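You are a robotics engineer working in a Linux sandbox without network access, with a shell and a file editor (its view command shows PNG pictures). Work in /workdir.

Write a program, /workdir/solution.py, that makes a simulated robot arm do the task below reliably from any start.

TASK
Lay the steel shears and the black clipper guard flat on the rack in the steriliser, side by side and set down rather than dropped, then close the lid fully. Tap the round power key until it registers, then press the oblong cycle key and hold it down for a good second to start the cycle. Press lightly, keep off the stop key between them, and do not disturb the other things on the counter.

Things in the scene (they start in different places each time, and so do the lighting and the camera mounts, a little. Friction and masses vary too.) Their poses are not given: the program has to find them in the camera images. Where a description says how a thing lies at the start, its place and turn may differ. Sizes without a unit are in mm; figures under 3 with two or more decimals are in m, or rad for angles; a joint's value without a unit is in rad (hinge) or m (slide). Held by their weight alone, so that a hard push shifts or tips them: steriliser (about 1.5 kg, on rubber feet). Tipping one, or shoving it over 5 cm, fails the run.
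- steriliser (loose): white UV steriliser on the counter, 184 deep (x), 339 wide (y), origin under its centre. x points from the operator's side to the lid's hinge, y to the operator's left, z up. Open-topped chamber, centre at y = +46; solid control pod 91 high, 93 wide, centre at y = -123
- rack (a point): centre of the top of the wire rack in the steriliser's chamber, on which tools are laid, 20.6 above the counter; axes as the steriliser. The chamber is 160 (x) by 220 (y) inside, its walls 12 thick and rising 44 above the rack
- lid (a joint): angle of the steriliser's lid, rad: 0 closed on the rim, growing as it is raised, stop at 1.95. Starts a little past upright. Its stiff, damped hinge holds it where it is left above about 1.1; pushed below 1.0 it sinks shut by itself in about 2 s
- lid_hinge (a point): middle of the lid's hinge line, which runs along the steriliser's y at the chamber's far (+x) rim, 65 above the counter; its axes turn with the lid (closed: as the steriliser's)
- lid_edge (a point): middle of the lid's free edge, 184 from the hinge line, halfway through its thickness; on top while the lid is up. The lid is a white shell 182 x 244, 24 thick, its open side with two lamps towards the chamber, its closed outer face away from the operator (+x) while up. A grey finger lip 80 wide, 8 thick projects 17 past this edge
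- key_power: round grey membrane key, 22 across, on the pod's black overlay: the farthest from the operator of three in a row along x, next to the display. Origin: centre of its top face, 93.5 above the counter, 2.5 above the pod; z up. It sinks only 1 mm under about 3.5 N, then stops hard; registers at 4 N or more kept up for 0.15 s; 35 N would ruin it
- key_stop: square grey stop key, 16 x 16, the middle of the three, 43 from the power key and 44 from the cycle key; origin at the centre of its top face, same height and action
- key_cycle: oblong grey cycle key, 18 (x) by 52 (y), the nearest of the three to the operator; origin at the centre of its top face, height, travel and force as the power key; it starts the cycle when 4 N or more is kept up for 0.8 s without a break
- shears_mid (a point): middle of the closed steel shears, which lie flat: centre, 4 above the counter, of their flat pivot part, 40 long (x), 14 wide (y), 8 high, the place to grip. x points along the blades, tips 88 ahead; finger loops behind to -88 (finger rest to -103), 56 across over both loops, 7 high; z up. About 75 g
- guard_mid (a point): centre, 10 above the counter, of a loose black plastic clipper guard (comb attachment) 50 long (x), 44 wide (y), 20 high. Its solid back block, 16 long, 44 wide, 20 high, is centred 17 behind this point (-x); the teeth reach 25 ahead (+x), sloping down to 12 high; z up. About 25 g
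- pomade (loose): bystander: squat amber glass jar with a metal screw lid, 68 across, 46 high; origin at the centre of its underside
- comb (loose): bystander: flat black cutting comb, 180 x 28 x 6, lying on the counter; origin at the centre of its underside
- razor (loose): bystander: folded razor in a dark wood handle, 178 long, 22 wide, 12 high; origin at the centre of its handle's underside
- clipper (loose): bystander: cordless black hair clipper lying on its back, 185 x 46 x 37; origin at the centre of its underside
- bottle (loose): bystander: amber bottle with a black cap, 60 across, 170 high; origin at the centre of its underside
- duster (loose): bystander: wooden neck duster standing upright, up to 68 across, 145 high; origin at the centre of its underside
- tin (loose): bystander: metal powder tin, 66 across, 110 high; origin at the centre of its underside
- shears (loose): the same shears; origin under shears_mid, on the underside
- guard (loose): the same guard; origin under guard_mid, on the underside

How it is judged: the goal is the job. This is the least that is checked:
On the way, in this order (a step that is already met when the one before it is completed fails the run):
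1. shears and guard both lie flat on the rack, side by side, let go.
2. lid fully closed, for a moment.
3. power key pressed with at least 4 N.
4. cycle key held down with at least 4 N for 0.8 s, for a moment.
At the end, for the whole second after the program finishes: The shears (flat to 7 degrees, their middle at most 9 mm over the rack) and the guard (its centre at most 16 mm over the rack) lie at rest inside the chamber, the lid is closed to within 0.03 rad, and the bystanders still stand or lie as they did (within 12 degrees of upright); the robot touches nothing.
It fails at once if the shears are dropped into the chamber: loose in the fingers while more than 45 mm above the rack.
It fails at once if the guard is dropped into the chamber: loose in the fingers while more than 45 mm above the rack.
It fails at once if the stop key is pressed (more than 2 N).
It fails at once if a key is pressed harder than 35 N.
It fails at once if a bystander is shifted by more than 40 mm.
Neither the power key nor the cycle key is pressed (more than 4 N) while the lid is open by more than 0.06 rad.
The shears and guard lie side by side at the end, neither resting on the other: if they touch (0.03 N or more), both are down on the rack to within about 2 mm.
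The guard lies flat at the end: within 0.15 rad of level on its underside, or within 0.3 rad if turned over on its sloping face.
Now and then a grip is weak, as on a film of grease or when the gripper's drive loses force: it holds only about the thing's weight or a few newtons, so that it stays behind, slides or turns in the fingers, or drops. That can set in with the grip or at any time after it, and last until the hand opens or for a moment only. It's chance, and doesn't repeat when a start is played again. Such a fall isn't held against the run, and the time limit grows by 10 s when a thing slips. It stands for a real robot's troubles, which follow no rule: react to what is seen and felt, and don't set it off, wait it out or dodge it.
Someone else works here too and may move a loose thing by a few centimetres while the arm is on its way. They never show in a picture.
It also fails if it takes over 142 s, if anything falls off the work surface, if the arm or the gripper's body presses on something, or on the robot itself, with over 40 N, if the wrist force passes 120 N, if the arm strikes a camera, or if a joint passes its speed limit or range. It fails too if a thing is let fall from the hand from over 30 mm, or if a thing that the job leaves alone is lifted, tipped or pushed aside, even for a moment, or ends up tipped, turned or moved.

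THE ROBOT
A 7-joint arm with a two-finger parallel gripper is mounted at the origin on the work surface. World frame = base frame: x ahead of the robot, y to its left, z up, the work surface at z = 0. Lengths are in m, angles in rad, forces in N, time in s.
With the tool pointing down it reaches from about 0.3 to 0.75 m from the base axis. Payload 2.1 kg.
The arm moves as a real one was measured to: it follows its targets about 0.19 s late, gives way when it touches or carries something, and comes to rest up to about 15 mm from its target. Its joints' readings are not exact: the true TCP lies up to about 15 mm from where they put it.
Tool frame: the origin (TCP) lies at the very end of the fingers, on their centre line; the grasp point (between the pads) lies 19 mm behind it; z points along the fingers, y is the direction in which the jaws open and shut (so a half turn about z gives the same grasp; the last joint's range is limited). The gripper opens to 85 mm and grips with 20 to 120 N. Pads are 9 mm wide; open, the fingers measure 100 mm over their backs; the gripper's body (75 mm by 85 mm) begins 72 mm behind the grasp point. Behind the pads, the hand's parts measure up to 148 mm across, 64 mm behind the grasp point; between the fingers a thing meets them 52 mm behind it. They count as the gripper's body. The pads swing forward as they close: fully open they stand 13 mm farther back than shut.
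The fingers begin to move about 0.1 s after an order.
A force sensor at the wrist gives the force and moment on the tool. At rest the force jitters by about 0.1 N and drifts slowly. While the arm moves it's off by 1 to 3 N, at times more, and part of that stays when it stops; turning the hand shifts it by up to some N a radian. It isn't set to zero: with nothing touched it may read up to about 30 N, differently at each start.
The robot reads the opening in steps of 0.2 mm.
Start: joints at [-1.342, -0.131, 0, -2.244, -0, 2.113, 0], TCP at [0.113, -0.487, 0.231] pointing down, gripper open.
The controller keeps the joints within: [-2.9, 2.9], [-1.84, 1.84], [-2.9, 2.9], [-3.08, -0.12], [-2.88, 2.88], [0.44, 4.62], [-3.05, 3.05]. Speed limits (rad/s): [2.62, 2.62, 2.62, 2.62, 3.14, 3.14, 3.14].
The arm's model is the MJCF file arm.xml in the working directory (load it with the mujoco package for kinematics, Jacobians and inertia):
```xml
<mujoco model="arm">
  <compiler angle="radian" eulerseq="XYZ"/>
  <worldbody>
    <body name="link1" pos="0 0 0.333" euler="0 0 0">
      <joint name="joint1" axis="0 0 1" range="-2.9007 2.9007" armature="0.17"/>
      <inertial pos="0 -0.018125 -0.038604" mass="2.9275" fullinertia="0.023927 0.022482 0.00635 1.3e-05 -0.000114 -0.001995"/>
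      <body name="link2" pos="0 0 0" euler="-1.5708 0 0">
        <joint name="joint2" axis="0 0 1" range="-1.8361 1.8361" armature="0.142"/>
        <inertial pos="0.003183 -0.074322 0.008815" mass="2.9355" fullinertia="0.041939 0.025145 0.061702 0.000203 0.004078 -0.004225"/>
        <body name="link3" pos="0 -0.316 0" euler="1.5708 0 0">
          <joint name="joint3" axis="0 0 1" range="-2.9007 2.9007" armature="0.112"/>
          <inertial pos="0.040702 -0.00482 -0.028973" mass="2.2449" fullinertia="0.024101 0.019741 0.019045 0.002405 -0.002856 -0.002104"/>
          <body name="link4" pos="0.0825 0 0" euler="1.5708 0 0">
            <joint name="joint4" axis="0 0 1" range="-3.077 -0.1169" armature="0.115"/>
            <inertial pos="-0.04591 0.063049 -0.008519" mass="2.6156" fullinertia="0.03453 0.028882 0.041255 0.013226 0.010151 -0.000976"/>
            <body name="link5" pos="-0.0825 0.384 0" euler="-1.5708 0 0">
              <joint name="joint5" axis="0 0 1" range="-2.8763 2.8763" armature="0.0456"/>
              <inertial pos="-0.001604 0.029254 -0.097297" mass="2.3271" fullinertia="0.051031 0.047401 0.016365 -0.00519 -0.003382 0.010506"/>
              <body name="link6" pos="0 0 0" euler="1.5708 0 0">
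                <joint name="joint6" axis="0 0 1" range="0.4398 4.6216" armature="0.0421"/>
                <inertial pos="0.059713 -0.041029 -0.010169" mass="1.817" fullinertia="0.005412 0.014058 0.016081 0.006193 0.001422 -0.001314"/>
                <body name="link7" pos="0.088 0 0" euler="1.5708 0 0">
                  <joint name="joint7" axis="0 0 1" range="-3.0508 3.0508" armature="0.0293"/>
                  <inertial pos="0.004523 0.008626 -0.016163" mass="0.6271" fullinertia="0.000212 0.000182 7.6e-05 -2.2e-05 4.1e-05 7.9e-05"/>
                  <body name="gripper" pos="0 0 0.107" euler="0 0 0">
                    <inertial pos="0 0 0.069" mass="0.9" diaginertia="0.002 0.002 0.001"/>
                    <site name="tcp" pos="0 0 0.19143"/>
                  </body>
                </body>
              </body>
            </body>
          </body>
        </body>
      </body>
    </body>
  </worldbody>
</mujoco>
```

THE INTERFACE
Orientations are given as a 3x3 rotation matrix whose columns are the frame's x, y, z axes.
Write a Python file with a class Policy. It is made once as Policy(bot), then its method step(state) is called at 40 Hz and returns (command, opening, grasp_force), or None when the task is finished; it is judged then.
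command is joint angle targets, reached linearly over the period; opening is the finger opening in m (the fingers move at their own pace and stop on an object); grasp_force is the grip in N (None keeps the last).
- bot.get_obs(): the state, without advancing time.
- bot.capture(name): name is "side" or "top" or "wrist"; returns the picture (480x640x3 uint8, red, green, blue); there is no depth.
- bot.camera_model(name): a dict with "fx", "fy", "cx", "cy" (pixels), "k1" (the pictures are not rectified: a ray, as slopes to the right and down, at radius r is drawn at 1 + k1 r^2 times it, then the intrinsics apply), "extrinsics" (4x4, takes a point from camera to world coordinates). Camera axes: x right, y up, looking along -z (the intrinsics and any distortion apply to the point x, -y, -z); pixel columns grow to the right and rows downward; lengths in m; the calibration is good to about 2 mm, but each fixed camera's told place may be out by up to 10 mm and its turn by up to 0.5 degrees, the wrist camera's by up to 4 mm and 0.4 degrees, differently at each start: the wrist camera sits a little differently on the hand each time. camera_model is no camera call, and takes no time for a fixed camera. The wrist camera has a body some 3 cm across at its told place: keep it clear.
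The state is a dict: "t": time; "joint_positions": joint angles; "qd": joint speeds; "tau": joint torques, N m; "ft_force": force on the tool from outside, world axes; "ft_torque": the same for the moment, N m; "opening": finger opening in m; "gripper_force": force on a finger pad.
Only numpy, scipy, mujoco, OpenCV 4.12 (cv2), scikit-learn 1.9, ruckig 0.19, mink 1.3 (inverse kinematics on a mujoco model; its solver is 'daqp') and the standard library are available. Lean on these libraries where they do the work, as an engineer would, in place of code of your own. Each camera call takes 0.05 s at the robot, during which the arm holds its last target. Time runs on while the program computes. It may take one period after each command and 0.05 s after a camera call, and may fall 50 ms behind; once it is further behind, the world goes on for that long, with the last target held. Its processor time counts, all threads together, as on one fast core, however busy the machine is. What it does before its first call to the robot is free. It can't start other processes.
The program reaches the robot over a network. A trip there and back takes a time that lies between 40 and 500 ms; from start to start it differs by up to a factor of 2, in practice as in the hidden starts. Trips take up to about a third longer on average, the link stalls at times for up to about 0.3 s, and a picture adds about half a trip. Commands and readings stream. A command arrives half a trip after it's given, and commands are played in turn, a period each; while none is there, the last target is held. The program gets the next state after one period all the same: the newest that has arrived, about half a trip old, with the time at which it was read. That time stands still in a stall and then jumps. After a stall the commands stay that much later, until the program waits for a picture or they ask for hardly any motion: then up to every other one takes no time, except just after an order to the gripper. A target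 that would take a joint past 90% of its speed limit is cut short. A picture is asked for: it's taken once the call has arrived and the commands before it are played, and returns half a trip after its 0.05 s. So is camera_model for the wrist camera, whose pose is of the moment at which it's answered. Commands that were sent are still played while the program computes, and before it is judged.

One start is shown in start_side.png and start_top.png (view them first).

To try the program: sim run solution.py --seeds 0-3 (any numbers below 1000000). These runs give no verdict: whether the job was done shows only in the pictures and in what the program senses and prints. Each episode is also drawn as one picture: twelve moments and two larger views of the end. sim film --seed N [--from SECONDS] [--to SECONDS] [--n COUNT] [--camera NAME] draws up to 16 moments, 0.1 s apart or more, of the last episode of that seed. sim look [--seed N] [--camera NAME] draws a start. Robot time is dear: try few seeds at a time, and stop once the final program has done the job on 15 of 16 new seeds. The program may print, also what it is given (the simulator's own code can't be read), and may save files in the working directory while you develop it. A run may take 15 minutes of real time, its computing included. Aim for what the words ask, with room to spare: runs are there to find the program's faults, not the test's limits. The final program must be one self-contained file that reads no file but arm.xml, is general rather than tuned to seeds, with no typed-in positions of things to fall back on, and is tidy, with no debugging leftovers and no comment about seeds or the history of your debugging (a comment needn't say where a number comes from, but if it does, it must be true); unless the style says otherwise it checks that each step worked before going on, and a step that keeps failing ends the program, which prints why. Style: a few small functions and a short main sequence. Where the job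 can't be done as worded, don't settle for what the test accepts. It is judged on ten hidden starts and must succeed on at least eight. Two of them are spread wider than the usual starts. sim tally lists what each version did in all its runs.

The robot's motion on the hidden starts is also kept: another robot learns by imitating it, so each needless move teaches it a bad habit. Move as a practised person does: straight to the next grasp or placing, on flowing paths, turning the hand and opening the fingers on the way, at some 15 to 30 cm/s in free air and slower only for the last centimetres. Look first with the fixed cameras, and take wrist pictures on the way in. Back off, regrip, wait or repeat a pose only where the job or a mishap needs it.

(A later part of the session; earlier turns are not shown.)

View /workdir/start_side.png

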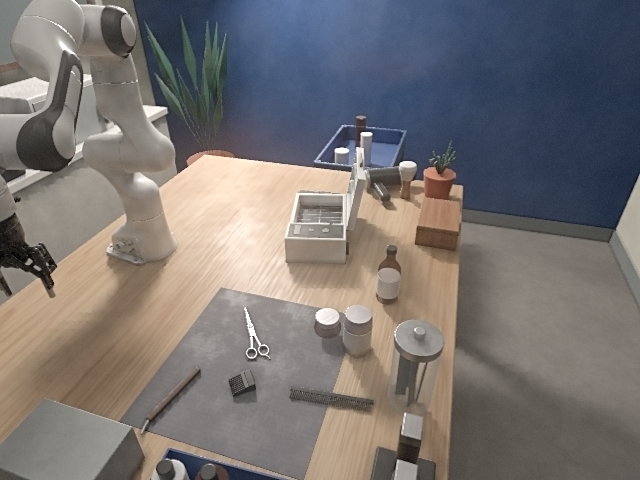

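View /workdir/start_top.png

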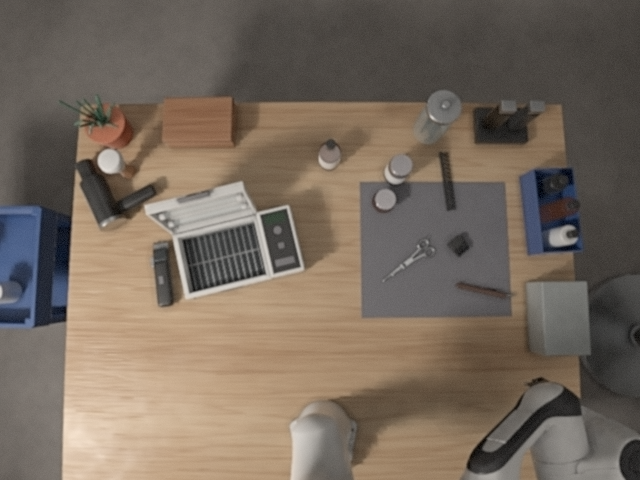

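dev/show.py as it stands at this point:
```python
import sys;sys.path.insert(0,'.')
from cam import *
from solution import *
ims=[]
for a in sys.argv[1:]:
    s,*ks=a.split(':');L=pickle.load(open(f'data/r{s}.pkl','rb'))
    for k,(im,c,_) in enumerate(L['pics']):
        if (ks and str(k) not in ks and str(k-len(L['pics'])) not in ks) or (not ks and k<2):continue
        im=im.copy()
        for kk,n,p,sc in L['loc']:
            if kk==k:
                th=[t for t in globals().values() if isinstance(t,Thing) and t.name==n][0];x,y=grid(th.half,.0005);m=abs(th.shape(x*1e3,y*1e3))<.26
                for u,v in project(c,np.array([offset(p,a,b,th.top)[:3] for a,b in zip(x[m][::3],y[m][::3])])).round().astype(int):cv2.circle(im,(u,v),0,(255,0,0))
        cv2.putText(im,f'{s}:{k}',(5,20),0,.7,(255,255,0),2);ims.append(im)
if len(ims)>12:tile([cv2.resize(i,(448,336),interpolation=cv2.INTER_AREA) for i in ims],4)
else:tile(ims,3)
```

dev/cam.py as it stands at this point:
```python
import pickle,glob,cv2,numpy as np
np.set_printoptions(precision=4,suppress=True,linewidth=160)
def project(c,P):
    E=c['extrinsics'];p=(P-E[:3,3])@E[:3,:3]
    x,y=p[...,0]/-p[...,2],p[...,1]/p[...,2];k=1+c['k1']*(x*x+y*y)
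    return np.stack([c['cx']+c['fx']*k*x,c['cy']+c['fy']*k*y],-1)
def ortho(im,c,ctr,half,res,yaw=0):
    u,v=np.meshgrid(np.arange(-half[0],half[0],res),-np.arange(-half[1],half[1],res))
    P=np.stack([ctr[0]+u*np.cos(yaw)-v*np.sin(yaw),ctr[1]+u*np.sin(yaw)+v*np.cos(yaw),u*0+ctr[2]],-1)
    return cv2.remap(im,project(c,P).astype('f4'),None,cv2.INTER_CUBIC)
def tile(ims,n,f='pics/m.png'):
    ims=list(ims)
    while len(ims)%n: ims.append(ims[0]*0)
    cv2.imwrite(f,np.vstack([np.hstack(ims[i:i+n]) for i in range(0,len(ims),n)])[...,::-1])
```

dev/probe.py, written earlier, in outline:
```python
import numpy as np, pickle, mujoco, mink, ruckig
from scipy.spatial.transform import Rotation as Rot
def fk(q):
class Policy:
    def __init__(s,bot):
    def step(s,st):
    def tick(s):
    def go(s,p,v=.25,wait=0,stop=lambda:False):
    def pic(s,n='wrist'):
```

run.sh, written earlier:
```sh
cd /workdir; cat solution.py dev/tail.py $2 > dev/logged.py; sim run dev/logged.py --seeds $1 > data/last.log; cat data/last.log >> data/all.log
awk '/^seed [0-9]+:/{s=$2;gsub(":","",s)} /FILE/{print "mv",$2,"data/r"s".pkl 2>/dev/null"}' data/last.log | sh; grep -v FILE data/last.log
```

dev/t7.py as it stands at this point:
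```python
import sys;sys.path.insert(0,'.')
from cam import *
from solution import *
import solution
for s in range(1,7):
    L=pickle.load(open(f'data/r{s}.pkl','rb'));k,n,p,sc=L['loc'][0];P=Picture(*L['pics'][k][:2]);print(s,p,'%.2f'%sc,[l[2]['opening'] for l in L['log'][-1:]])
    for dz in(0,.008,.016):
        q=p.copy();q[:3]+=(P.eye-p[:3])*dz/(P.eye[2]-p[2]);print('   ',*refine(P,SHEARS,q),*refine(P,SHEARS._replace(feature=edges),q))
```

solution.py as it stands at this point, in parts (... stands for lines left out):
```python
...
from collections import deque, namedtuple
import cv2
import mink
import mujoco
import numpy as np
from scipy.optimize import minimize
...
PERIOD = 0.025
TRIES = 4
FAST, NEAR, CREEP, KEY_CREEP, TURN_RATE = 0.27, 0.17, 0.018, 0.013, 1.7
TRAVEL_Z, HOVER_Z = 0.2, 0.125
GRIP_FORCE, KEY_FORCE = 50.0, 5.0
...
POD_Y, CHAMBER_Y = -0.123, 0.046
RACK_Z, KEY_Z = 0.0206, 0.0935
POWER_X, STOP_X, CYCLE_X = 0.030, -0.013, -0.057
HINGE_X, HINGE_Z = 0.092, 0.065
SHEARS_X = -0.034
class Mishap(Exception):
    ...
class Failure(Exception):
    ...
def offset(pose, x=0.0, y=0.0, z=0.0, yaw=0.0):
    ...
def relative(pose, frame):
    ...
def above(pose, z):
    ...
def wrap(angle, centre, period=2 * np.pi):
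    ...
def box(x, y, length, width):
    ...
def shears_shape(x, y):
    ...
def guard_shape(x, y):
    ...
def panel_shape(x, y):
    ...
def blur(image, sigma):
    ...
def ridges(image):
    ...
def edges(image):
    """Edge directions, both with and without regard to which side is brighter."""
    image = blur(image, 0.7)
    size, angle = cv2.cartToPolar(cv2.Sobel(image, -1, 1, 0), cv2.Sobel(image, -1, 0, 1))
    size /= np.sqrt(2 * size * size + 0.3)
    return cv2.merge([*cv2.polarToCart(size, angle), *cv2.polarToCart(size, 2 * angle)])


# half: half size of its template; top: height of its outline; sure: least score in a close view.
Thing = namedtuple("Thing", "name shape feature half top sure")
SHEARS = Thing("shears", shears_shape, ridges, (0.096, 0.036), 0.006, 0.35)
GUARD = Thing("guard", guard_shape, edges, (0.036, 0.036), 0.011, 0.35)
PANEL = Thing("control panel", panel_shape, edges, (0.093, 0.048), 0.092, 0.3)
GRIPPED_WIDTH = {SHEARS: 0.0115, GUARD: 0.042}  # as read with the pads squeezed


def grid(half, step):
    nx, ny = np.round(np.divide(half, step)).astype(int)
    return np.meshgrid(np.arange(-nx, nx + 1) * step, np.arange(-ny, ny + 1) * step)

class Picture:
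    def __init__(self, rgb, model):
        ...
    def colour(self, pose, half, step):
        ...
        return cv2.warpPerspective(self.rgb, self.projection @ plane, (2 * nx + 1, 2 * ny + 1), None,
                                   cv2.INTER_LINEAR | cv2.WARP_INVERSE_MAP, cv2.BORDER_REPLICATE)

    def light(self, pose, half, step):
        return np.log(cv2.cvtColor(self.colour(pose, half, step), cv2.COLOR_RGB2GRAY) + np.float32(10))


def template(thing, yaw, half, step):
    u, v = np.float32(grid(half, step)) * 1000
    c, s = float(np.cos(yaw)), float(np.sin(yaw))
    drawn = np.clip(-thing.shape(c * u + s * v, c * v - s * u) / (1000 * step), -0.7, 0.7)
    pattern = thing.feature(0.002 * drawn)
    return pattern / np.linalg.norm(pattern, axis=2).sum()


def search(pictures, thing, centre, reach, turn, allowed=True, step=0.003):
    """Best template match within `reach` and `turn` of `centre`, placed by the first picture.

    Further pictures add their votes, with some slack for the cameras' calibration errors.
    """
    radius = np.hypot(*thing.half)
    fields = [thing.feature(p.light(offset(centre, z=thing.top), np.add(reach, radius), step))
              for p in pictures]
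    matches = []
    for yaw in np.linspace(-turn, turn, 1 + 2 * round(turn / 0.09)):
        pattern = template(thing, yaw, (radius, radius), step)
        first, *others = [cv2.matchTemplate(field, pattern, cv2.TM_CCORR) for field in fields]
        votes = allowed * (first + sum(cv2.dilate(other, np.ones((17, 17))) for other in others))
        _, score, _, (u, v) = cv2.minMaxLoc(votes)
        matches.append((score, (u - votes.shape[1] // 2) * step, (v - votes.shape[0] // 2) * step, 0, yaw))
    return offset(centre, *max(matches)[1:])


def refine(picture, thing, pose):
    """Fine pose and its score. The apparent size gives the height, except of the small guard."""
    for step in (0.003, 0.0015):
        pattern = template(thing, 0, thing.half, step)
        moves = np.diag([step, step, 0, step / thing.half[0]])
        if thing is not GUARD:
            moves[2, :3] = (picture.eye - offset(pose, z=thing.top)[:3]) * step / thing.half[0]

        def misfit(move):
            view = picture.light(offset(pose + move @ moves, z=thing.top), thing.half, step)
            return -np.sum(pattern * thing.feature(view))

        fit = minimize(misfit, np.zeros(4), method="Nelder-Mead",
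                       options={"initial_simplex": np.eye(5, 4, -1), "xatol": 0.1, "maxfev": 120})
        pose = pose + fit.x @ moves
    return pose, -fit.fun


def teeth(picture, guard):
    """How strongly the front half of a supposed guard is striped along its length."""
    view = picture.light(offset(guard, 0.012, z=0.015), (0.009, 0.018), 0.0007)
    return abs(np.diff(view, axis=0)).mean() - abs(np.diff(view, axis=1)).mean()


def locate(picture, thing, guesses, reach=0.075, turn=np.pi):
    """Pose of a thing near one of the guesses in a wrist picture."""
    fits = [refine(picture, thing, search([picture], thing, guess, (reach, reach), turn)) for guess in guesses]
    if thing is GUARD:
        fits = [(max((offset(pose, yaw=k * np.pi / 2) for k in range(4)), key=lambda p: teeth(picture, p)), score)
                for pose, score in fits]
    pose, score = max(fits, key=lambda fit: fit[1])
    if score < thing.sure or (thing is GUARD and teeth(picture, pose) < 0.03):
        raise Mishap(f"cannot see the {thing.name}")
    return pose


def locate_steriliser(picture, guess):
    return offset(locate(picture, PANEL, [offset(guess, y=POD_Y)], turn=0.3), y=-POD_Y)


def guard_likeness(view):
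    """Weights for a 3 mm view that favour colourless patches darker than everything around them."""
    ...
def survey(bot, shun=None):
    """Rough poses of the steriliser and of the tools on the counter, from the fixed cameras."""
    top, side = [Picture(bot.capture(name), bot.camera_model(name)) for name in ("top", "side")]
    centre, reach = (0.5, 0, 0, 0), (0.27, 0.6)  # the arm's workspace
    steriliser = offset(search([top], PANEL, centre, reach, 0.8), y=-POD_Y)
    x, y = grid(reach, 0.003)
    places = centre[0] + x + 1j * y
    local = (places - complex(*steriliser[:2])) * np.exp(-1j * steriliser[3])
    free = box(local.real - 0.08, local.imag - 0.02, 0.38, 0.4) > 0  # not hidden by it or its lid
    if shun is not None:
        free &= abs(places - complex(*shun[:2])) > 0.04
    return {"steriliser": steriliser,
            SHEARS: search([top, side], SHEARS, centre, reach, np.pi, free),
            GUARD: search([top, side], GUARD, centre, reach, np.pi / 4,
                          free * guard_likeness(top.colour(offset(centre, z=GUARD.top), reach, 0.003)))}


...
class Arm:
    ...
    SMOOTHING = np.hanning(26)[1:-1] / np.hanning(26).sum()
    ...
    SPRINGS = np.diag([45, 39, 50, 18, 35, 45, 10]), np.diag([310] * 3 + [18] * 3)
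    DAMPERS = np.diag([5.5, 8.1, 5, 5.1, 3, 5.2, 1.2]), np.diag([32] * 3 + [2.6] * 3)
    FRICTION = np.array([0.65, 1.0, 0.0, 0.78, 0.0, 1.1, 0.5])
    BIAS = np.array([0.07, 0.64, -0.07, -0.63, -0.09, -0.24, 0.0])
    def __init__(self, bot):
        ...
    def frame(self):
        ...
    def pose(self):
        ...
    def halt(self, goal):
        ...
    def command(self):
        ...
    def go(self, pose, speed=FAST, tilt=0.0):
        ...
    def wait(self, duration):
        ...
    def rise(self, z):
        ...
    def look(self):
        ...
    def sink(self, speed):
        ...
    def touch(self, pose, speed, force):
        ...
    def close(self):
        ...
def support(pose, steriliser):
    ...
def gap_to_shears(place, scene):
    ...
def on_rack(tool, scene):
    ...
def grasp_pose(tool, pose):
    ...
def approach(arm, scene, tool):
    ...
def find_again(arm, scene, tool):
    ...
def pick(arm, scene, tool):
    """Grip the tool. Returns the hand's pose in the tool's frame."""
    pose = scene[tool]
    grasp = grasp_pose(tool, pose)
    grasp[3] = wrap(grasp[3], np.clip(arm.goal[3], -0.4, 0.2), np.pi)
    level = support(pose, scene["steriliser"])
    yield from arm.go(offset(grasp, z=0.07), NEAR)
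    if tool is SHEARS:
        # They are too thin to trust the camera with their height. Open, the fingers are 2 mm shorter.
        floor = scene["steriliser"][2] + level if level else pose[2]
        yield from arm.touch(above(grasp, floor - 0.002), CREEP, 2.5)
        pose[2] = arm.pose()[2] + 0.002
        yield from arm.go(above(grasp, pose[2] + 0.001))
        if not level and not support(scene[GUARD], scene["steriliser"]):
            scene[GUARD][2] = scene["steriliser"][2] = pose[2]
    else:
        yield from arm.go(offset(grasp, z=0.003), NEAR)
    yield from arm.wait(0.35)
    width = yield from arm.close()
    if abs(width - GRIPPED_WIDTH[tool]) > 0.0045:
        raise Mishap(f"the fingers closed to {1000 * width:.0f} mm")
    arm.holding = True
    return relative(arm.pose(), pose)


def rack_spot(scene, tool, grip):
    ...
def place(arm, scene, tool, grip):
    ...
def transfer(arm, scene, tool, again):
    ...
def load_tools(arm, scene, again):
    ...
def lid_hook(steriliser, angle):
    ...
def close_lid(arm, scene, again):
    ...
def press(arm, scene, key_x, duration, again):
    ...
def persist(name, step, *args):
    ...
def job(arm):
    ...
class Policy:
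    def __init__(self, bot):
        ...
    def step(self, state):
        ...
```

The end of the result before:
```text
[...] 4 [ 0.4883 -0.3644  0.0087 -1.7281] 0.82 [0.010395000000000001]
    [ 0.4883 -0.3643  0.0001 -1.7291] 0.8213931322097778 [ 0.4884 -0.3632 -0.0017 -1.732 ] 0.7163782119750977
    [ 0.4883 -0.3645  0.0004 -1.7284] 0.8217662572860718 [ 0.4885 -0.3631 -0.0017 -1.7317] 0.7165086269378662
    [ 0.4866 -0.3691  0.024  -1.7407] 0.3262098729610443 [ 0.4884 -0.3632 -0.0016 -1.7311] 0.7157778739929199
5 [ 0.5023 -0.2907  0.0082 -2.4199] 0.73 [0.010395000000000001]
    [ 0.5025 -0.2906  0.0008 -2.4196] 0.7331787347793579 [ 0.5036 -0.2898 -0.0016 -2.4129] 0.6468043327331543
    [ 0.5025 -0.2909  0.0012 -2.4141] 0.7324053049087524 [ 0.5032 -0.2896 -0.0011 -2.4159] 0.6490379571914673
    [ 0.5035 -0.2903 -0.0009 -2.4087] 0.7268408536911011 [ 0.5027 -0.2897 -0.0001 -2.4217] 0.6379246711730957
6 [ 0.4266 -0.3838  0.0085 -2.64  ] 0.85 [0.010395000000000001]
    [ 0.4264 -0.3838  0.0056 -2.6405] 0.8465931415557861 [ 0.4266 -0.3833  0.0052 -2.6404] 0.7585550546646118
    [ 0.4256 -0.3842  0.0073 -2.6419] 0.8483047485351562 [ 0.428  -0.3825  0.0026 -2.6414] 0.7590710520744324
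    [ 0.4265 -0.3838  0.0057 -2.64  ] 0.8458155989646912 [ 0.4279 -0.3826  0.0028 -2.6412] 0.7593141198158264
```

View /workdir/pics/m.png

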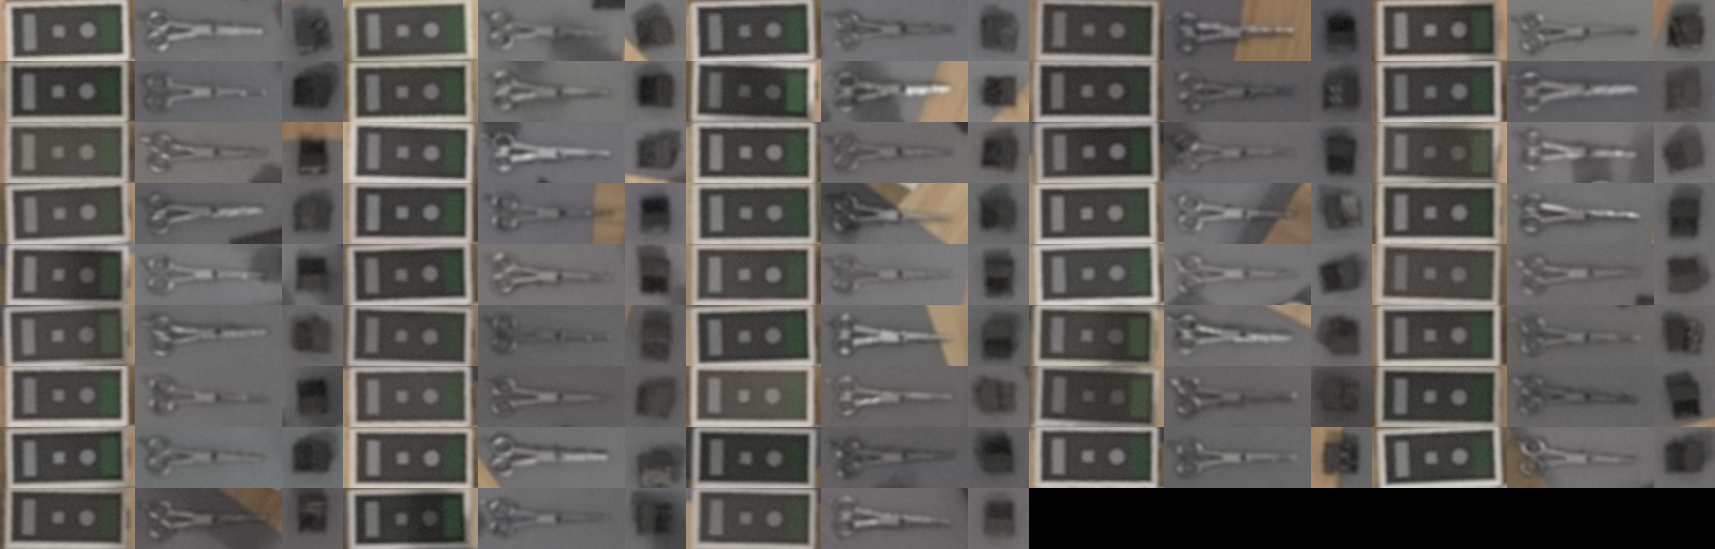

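```bash
cd /workdir; sed -i 's/above(grasp, floor - 0.002)/above(grasp, floor + 0.003)/; s/{SHEARS: 0.0115, GUARD: 0.042}/{SHEARS: 0.011, GUARD: 0.042}/' solution.py; sed -i "s/t.name,\*r))/t.name,r[0].copy(),r[1]))/" dev/tail.py; sh dev/run.sh 1-1; grep -q Traceback data/last.log || sh dev/run.sh 2-4; python dev/show.py 1 2 3 4
```

View /workdir/pics/m.png

```text
seed 1: ran (44.01 s, 1.29 s of it while the program computed)
  peaks (forces smoothed over 0.04 s; joint_speed as a share of its limit): {'wrist_N': 12.75, 'joint_speed': 0.51}
  printed:
    5.5 see shears [ 0.5847 -0.3125  0.0093 -0.1466] 0.93
    7.7 touch err [-1.4  1.2 -4.2  2.8]
    12.6 see control [0.5551 0.0011 0.0108 0.2404] 0.55
    15.1 touch err [-0.6 -1.2 -3.7  0.4]
    18.6 see guard [ 0.5012 -0.1492  0.0101  0.6764] 0.65
    24.0 see control [ 0.5565 -0.0044  0.0125  0.2351] 0.88
    26.4 touch err [ 0.3 -1.6 -2.9  0.6]
    29.2 see control [ 0.5565 -0.0047  0.0122  0.2353] 0.88
    29.2 see shears [0.4855 0.1536 0.0266 1.7714] 0.89
    29.2 see guard [0.5367 0.1946 0.0331 3.3312] 0.49
    34.5 see control [ 0.5554 -0.0058  0.0105  0.237 ] 0.86
    37.4 touch err [ 0.5  1.  -3.2 -2.4]
    40.5 touch err [ 1.2  0.9 -4.3 -2.7]
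seed 1 drawn, picture: /workdir/pics/film_55_1.png
1 run
seed 2: ran (43.84 s, 1.21 s of it while the program computed)
  peaks (forces smoothed over 0.04 s; joint_speed as a share of its limit): {'wrist_N': 11.67, 'joint_speed': 0.3}; upsets: ['shears was moved 19 mm at 4.4 s']
  printed:
    5.4 see shears [ 0.6042 -0.4075  0.0068 -2.4257] 0.76
    7.4 touch err [-1.1  3.  -0.5  2.9]
    12.6 see control [ 0.5296  0.0513  0.0094 -0.0854] 0.89
    14.8 touch err [-0.4 -1.4 -1.4  0.7]
    19.0 see guard [ 0.5147 -0.2992  0.0113  2.8908] 0.56
    24.8 see control [ 0.5343  0.0479  0.0091 -0.0895] 0.90
    26.9 touch err [ 0.2 -1.8  1.   1. ]
    29.4 see control [ 0.5345  0.0478  0.0091 -0.0899] 0.90
    29.4 see shears [ 0.5135  0.2094  0.0218 -1.6923] 0.81
    29.4 see guard [0.5728 0.1796 0.0297 3.0546] 0.41
    34.8 see control [ 0.5332  0.0478  0.0099 -0.0867] 0.87
    37.4 touch err [ 0.8 -3.7 -2.8  8.1]
    40.3 touch err [ 1.2 -3.1 -4.   7.5]
seed 3: ran (43.94 s, 1.24 s of it while the program computed)
  peaks (forces smoothed over 0.04 s; joint_speed as a share of its limit): {'wrist_N': 12.37, 'joint_speed': 0.53}; upsets: ['shears was moved 25 mm at 3.3 s']
  printed:
    4.7 see shears [ 0.4059 -0.3319  0.0033  2.9941] 0.82
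    6.5 touch err [ 0.1  1.7 -0.4  3.8]
    11.0 see control [ 0.5362 -0.0461  0.0115  0.1008] 0.88
    13.4 touch err [-1.  -0.8 -4.5  0.6]
    17.9 see guard [ 0.4603 -0.4801  0.0078  1.2611] 0.61
    24.3 see control [ 0.5372 -0.0471  0.0131  0.0968] 0.90
    26.9 touch err [-0.1 -0.2 -8.4 -0.7]
    29.3 see control [ 0.5373 -0.0472  0.0133  0.0965] 0.90
    29.3 see shears [0.4881 0.1055 0.0228 4.8153] 0.85
    29.3 see guard [0.5526 0.0674 0.0337 0.1014] 0.44
    34.5 see control [ 0.5364 -0.0482  0.0117  0.0997] 0.90
    37.3 touch err [ 0.6 -0.8 -4.5  2.1]
    40.4 touch err [ 1.2 -0.8 -5.8  1.9]
seed 4: ran (45.51 s, 1.25 s of it while the program computed)
  peaks (forces smoothed over 0.04 s; joint_speed as a share of its limit): {'wrist_N': 14.77, 'joint_speed': 0.53}
  printed:
    6.1 see shears [ 0.4883 -0.3643  0.     -1.7278] 0.81
    7.9 touch err [-0.4  0.4  3.9  2.7]
    13.0 see control [ 0.5123 -0.0313  0.0066 -0.0822] 0.86
    15.2 touch err [-0.4 -0.8  0.2  0.8]
    19.2 see guard [ 0.6429 -0.2766  0.009   1.5547] 0.57
    25.5 see control [ 0.5128 -0.0321  0.0075 -0.0873] 0.90
    28.0 touch err [ 0.1 -1.4 -2.   0.4]
    30.7 see control [ 0.5126 -0.0324  0.0075 -0.0871] 0.90
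    30.7 see shears [ 0.495   0.1255  0.022  -1.6658] 0.83
    30.7 see guard [0.5497 0.0773 0.0281 3.0843] 0.45
    36.2 see control [ 0.5116 -0.0328  0.007  -0.0852] 0.86
    39.0 touch err [ 0.2 -2.3 -0.2  9. ]
    41.9 touch err [ 0.4 -3.6 -1.4  9.9]
seed 2 drawn, picture: /workdir/pics/film_58_2.png
seed 3 drawn, picture: /workdir/pics/film_58_3.png
seed 4 drawn, picture: /workdir/pics/film_58_4.png
3 run
```

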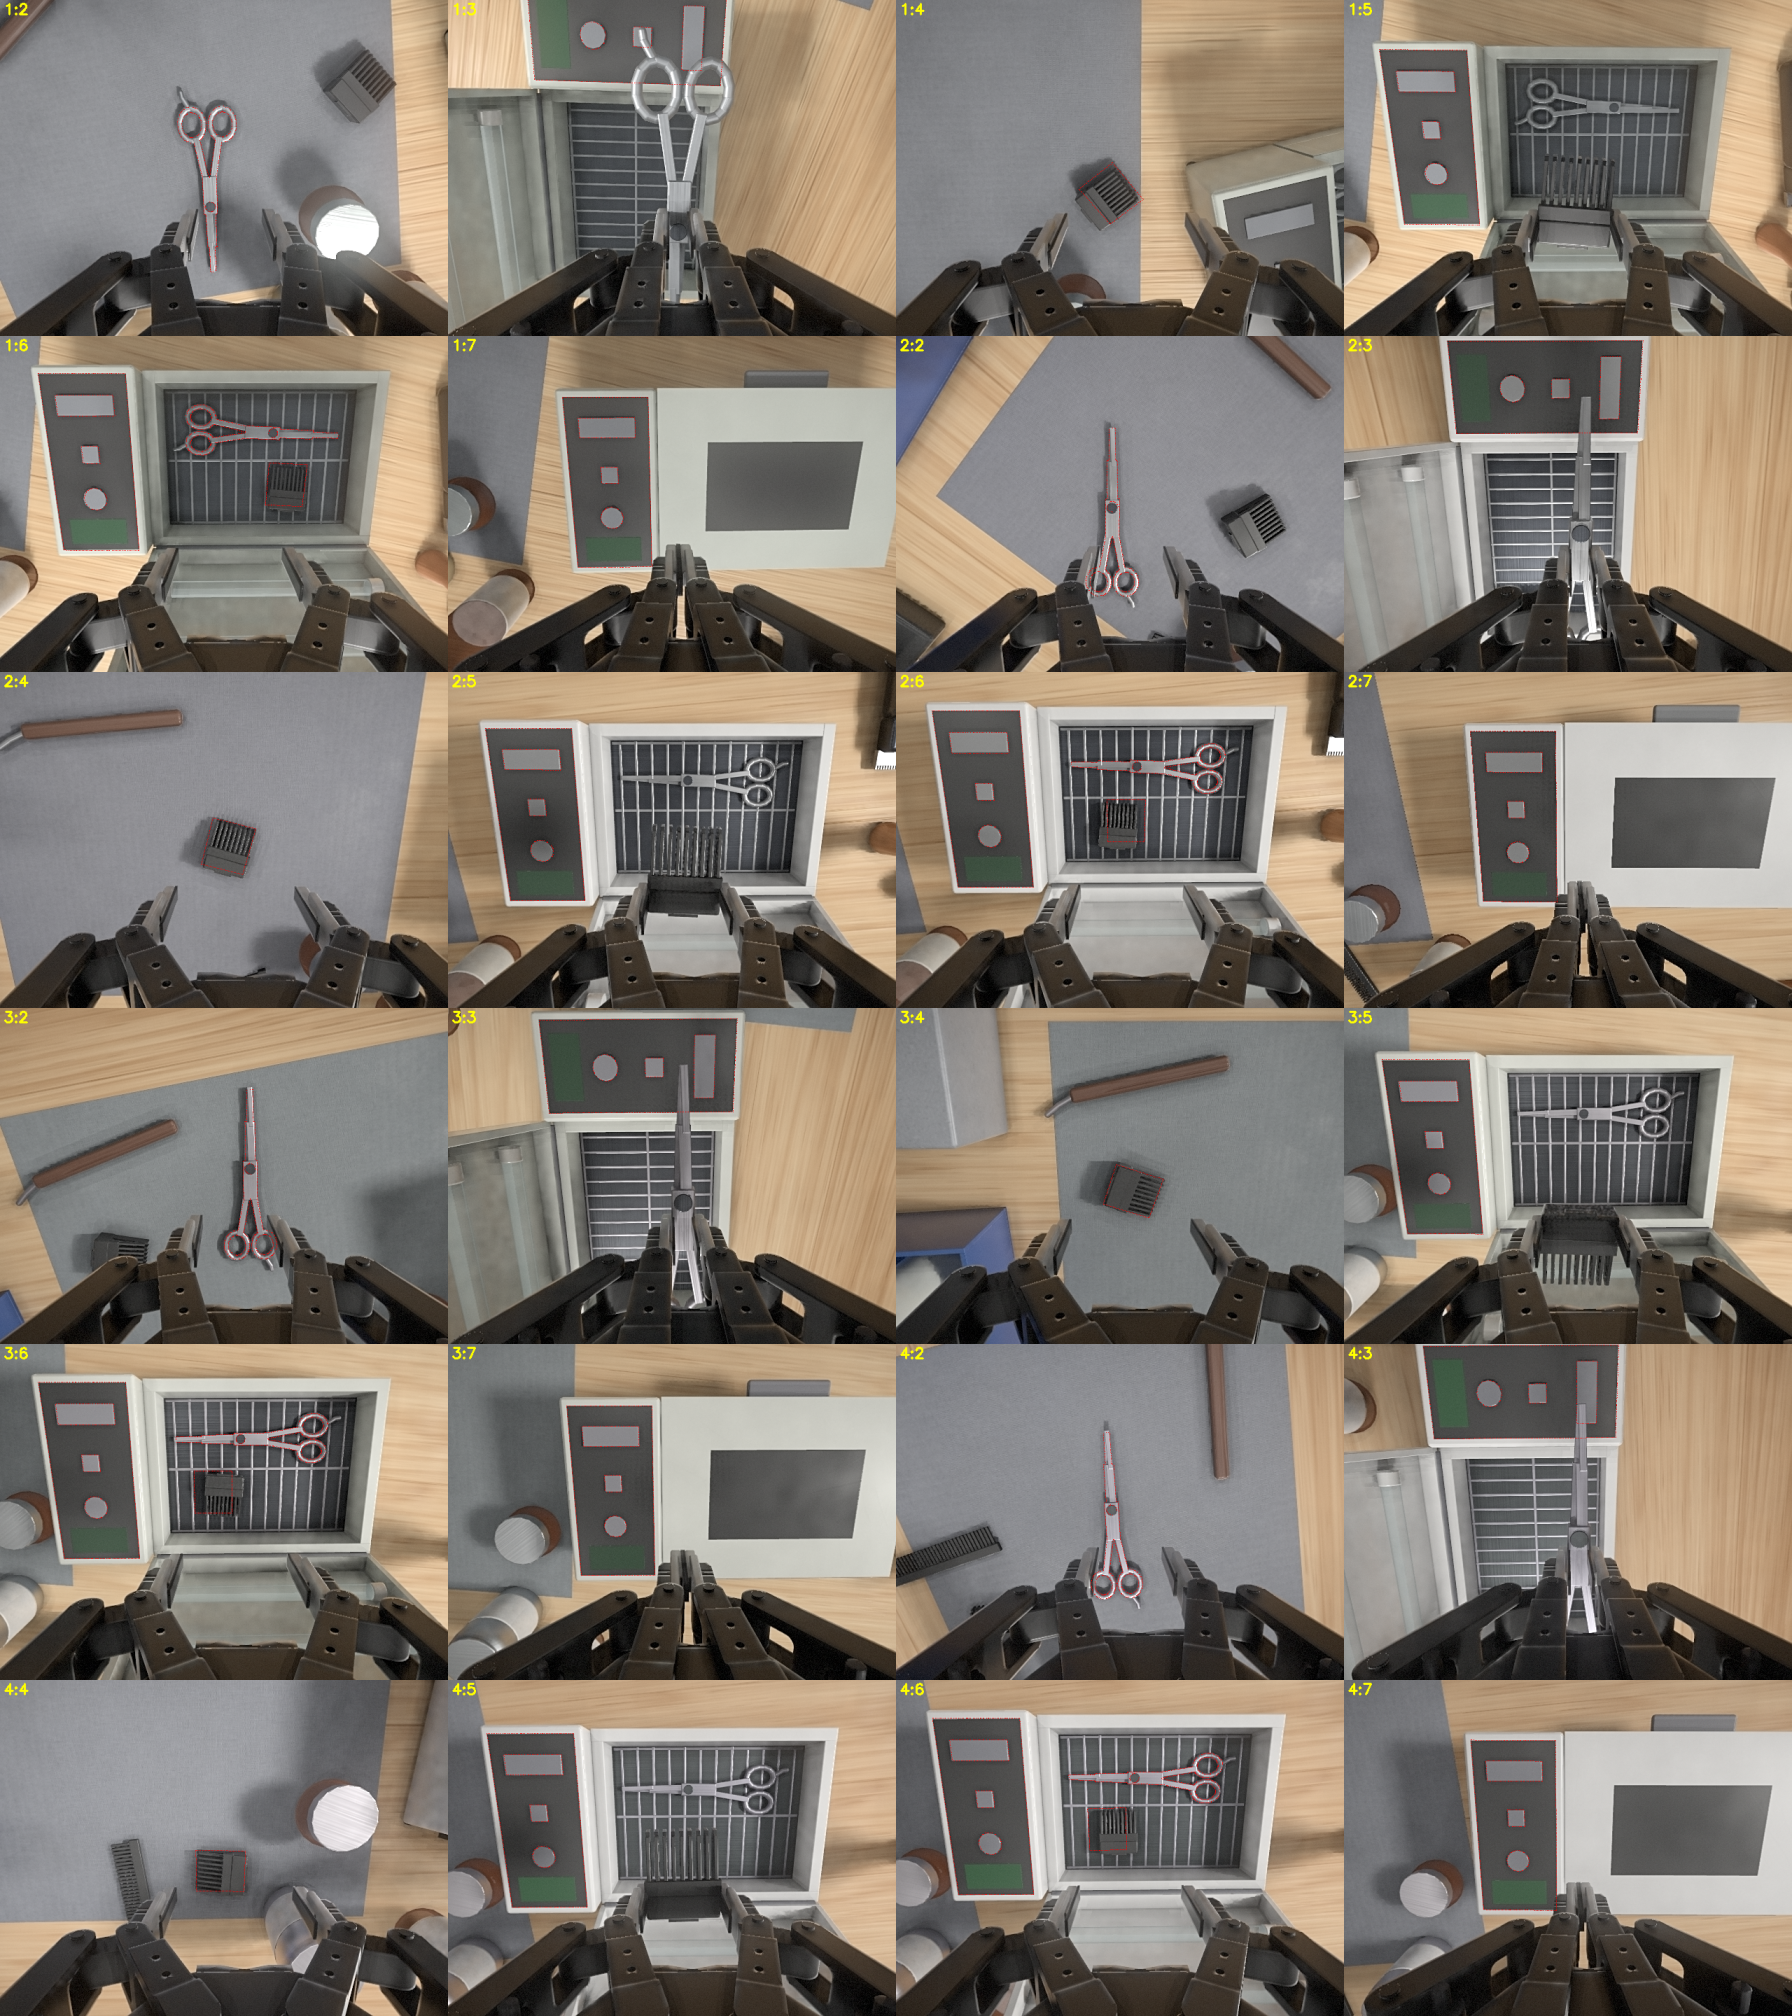

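```bash
cd /workdir; cat > dev/ed.py <<'E'
s=open('solution.py').read()
def rep(a,b):
    global s
    assert s.count(a)==1,a
    s=s.replace(a,b)
def cut(a,b,new):
    global s
    s=s[:s.index(a)]+new+s[s.index(b):]
E
cat > dev/e1.py <<'E'
exec(open('dev/ed.py').read())
cut('# half: half size','GRIPPED_WIDTH =','''# half: half size of its template; top: height of its outline; step: pixel size for searching;
# sure: least score at which a close view is believed.
Thing = namedtuple("Thing", "name shape feature half top step sure")
SHEARS = Thing("shears", shears_shape, ridges, (0.096, 0.036), 0.006, 0.003, 0.42)
GUARD = Thing("guard", guard_shape, edges, (0.033, 0.033), 0.013, 0.0015, 0.5)
PANEL = Thing("control panel", panel_shape, edges, (0.093, 0.048), 0.092, 0.003, 0.35)
WINDOW = Thing("lid's window", window_shape, edges, (0.057, 0.087), 0.089, 0.003, 0.5)
''')
rep('''def blur(''','''def window_shape(x, y):
    return -box(x, y, 92, 150)


def blur(''')
cut('def template(','def search(','''def template(thing, yaw, half, step):
    u, v = np.float32(grid(half, step)) * 1000
    c, s = float(np.cos(yaw)), float(np.sin(yaw))
    x, y = c * u + s * v, c * v - s * u
    pattern = thing.feature(0.002 * np.clip(-thing.shape(x, y) / (1000 * step), -0.7, 0.7))
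    pattern /= np.linalg.norm(pattern, axis=2).sum()
    if thing is GUARD and step < 0.002:  # close up, its front half is striped and its back is not
        stripes = np.clip(x, -1, 1) * np.clip(0.5 - box(x, y, 48, 40), 0, 1) * (y * y < np.where(x > 0, 500, 300))
        pattern[..., 2:] -= stripes[..., None] * [c * c - s * s, 2 * c * s] / stripes[x > 0].sum()
    return pattern


''')
rep('reach, turn, allowed=True, step=0.003)','reach, turn, step, allowed=True)')
rep('for step in (0.003, 0.0015)','for step in (thing.step, thing.step / 2)')
cut('def teeth(','def locate_steriliser','''def locate(picture, thing, guesses, reach=0.075, turn=np.pi):
    """Pose of a thing near one of the guesses in a wrist picture."""
    matches = [search([picture], thing, guess, (reach, reach), turn, thing.step) for guess in guesses]
    pose, score = max((refine(picture, thing, match) for match in matches), key=lambda fit: fit[1])
    if score < thing.sure:
        raise Mishap(f"cannot see the {thing.name}")
    return pose


''')
rep('reach, 0.8)','reach, 0.8, 0.003)');rep('np.pi, free)','np.pi, 0.003, free)');rep('reach, np.pi / 4,','reach, np.pi / 4, 0.003,')
open('solution.py','w').write(s)
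E
python dev/e1.py; cat > dev/t8.py <<'E'
import sys;sys.path.insert(0,'.')
from cam import *
from solution import *
import time
from probe import fk
def fit(P,th,g,reach,turn):
    return refine(P,th,search([P],th,g,(reach,reach),turn,th.step))
ims=[]
for s in sys.argv[1:]:
    L=pickle.load(open(f'data/r{s}.pkl','rb'));Ps=[Picture(*p[:2]) for p in L['pics']];o=s
    if len(Ps)!=8:continue
    loc={(k,n[:2]):p for k,n,p,_ in L['loc']};st=offset(loc[6,'co'],y=.123);row=[]
    hand=fk(L['log'][L['pics'][3][2]+1][2]['joint_positions']);hand[3]=wrap(hand[3],loc[6,'sh'][3],np.pi)
    t=time.process_time()
    for nm,k,th,g,r,tu in(('g',4,GUARD,loc[4,'gu'],.12,3.14),('rack',6,GUARD,offset(st,y=.046,z=.018),.12,3.14),('none',4,GUARD,offset(loc[4,'gu'],.11),.075,3.14),('none',3,GUARD,offset(st,y=.046,z=.018),.12,3.14),('hand',3,SHEARS._replace(feature=edges),hand,.03,0),('win',7,WINDOW,offset(loc[7,'co'],y=.169),.02,0)):
        p,sc=fit(Ps[k],th,g,r,tu);o+=' %s %.2f'%(nm,sc);row.append(Ps[k].colour(offset(p,z=th.top),(th.half[0]+.01,.09),.001))
        if th is not GUARD:o+=str((relative(p,g)*1e3).round(1))
    o+=' noshears %.2f'%fit(Ps[4],SHEARS,loc[4,'gu'],.15,3.14)[1]
    o+=' sh '+str((relative(offset(loc[6,'sh'],-.0075),offset(st,SHEARS_X,.046,RACK_Z))*1e3).round(1))
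    print(o);ims.append(np.hstack(row))
tile(ims,2)
E
python dev/t8.py 1 2 3 4
```

View /workdir/pics/m.png

```text
1 g 1.02 rack 0.95 none 0.61 none 0.73 hand 0.57[  0.8  -2.8   0.2 -26.1] win 0.88[ 1.8  1.3 -5.   3.3] noshears 0.22 sh [   1.6   -6.    -6.2 1536. ]
2 g 1.00 rack 0.89 none 0.28 none 0.82 hand 0.27[-2.5 -1.9 -3.3  6.5] win 0.90[ 1.7  0.5 -3.7  6.2] noshears 0.23 sh [   -1.2    -2.5    -7.9 -1602.4]
3 g 0.99 rack 0.92 none 0.43 none 0.82 hand 0.26[ 0.  -1.3  2.6  7.8] win 0.91[ 1.4  0.6 -6.2  7.7] noshears 0.21 sh [  -0.3   -4.7  -11.1 4718.8]
4 g 1.18 rack 0.89 none 0.48 none 0.76 hand 0.26[ 29.7 -20.   -0.7   6.7] win 0.90[ 0.6  0.3 -5.3  7.9] noshears 0.12 sh [    2.8    -5.7    -6.1 -1578.6]
```

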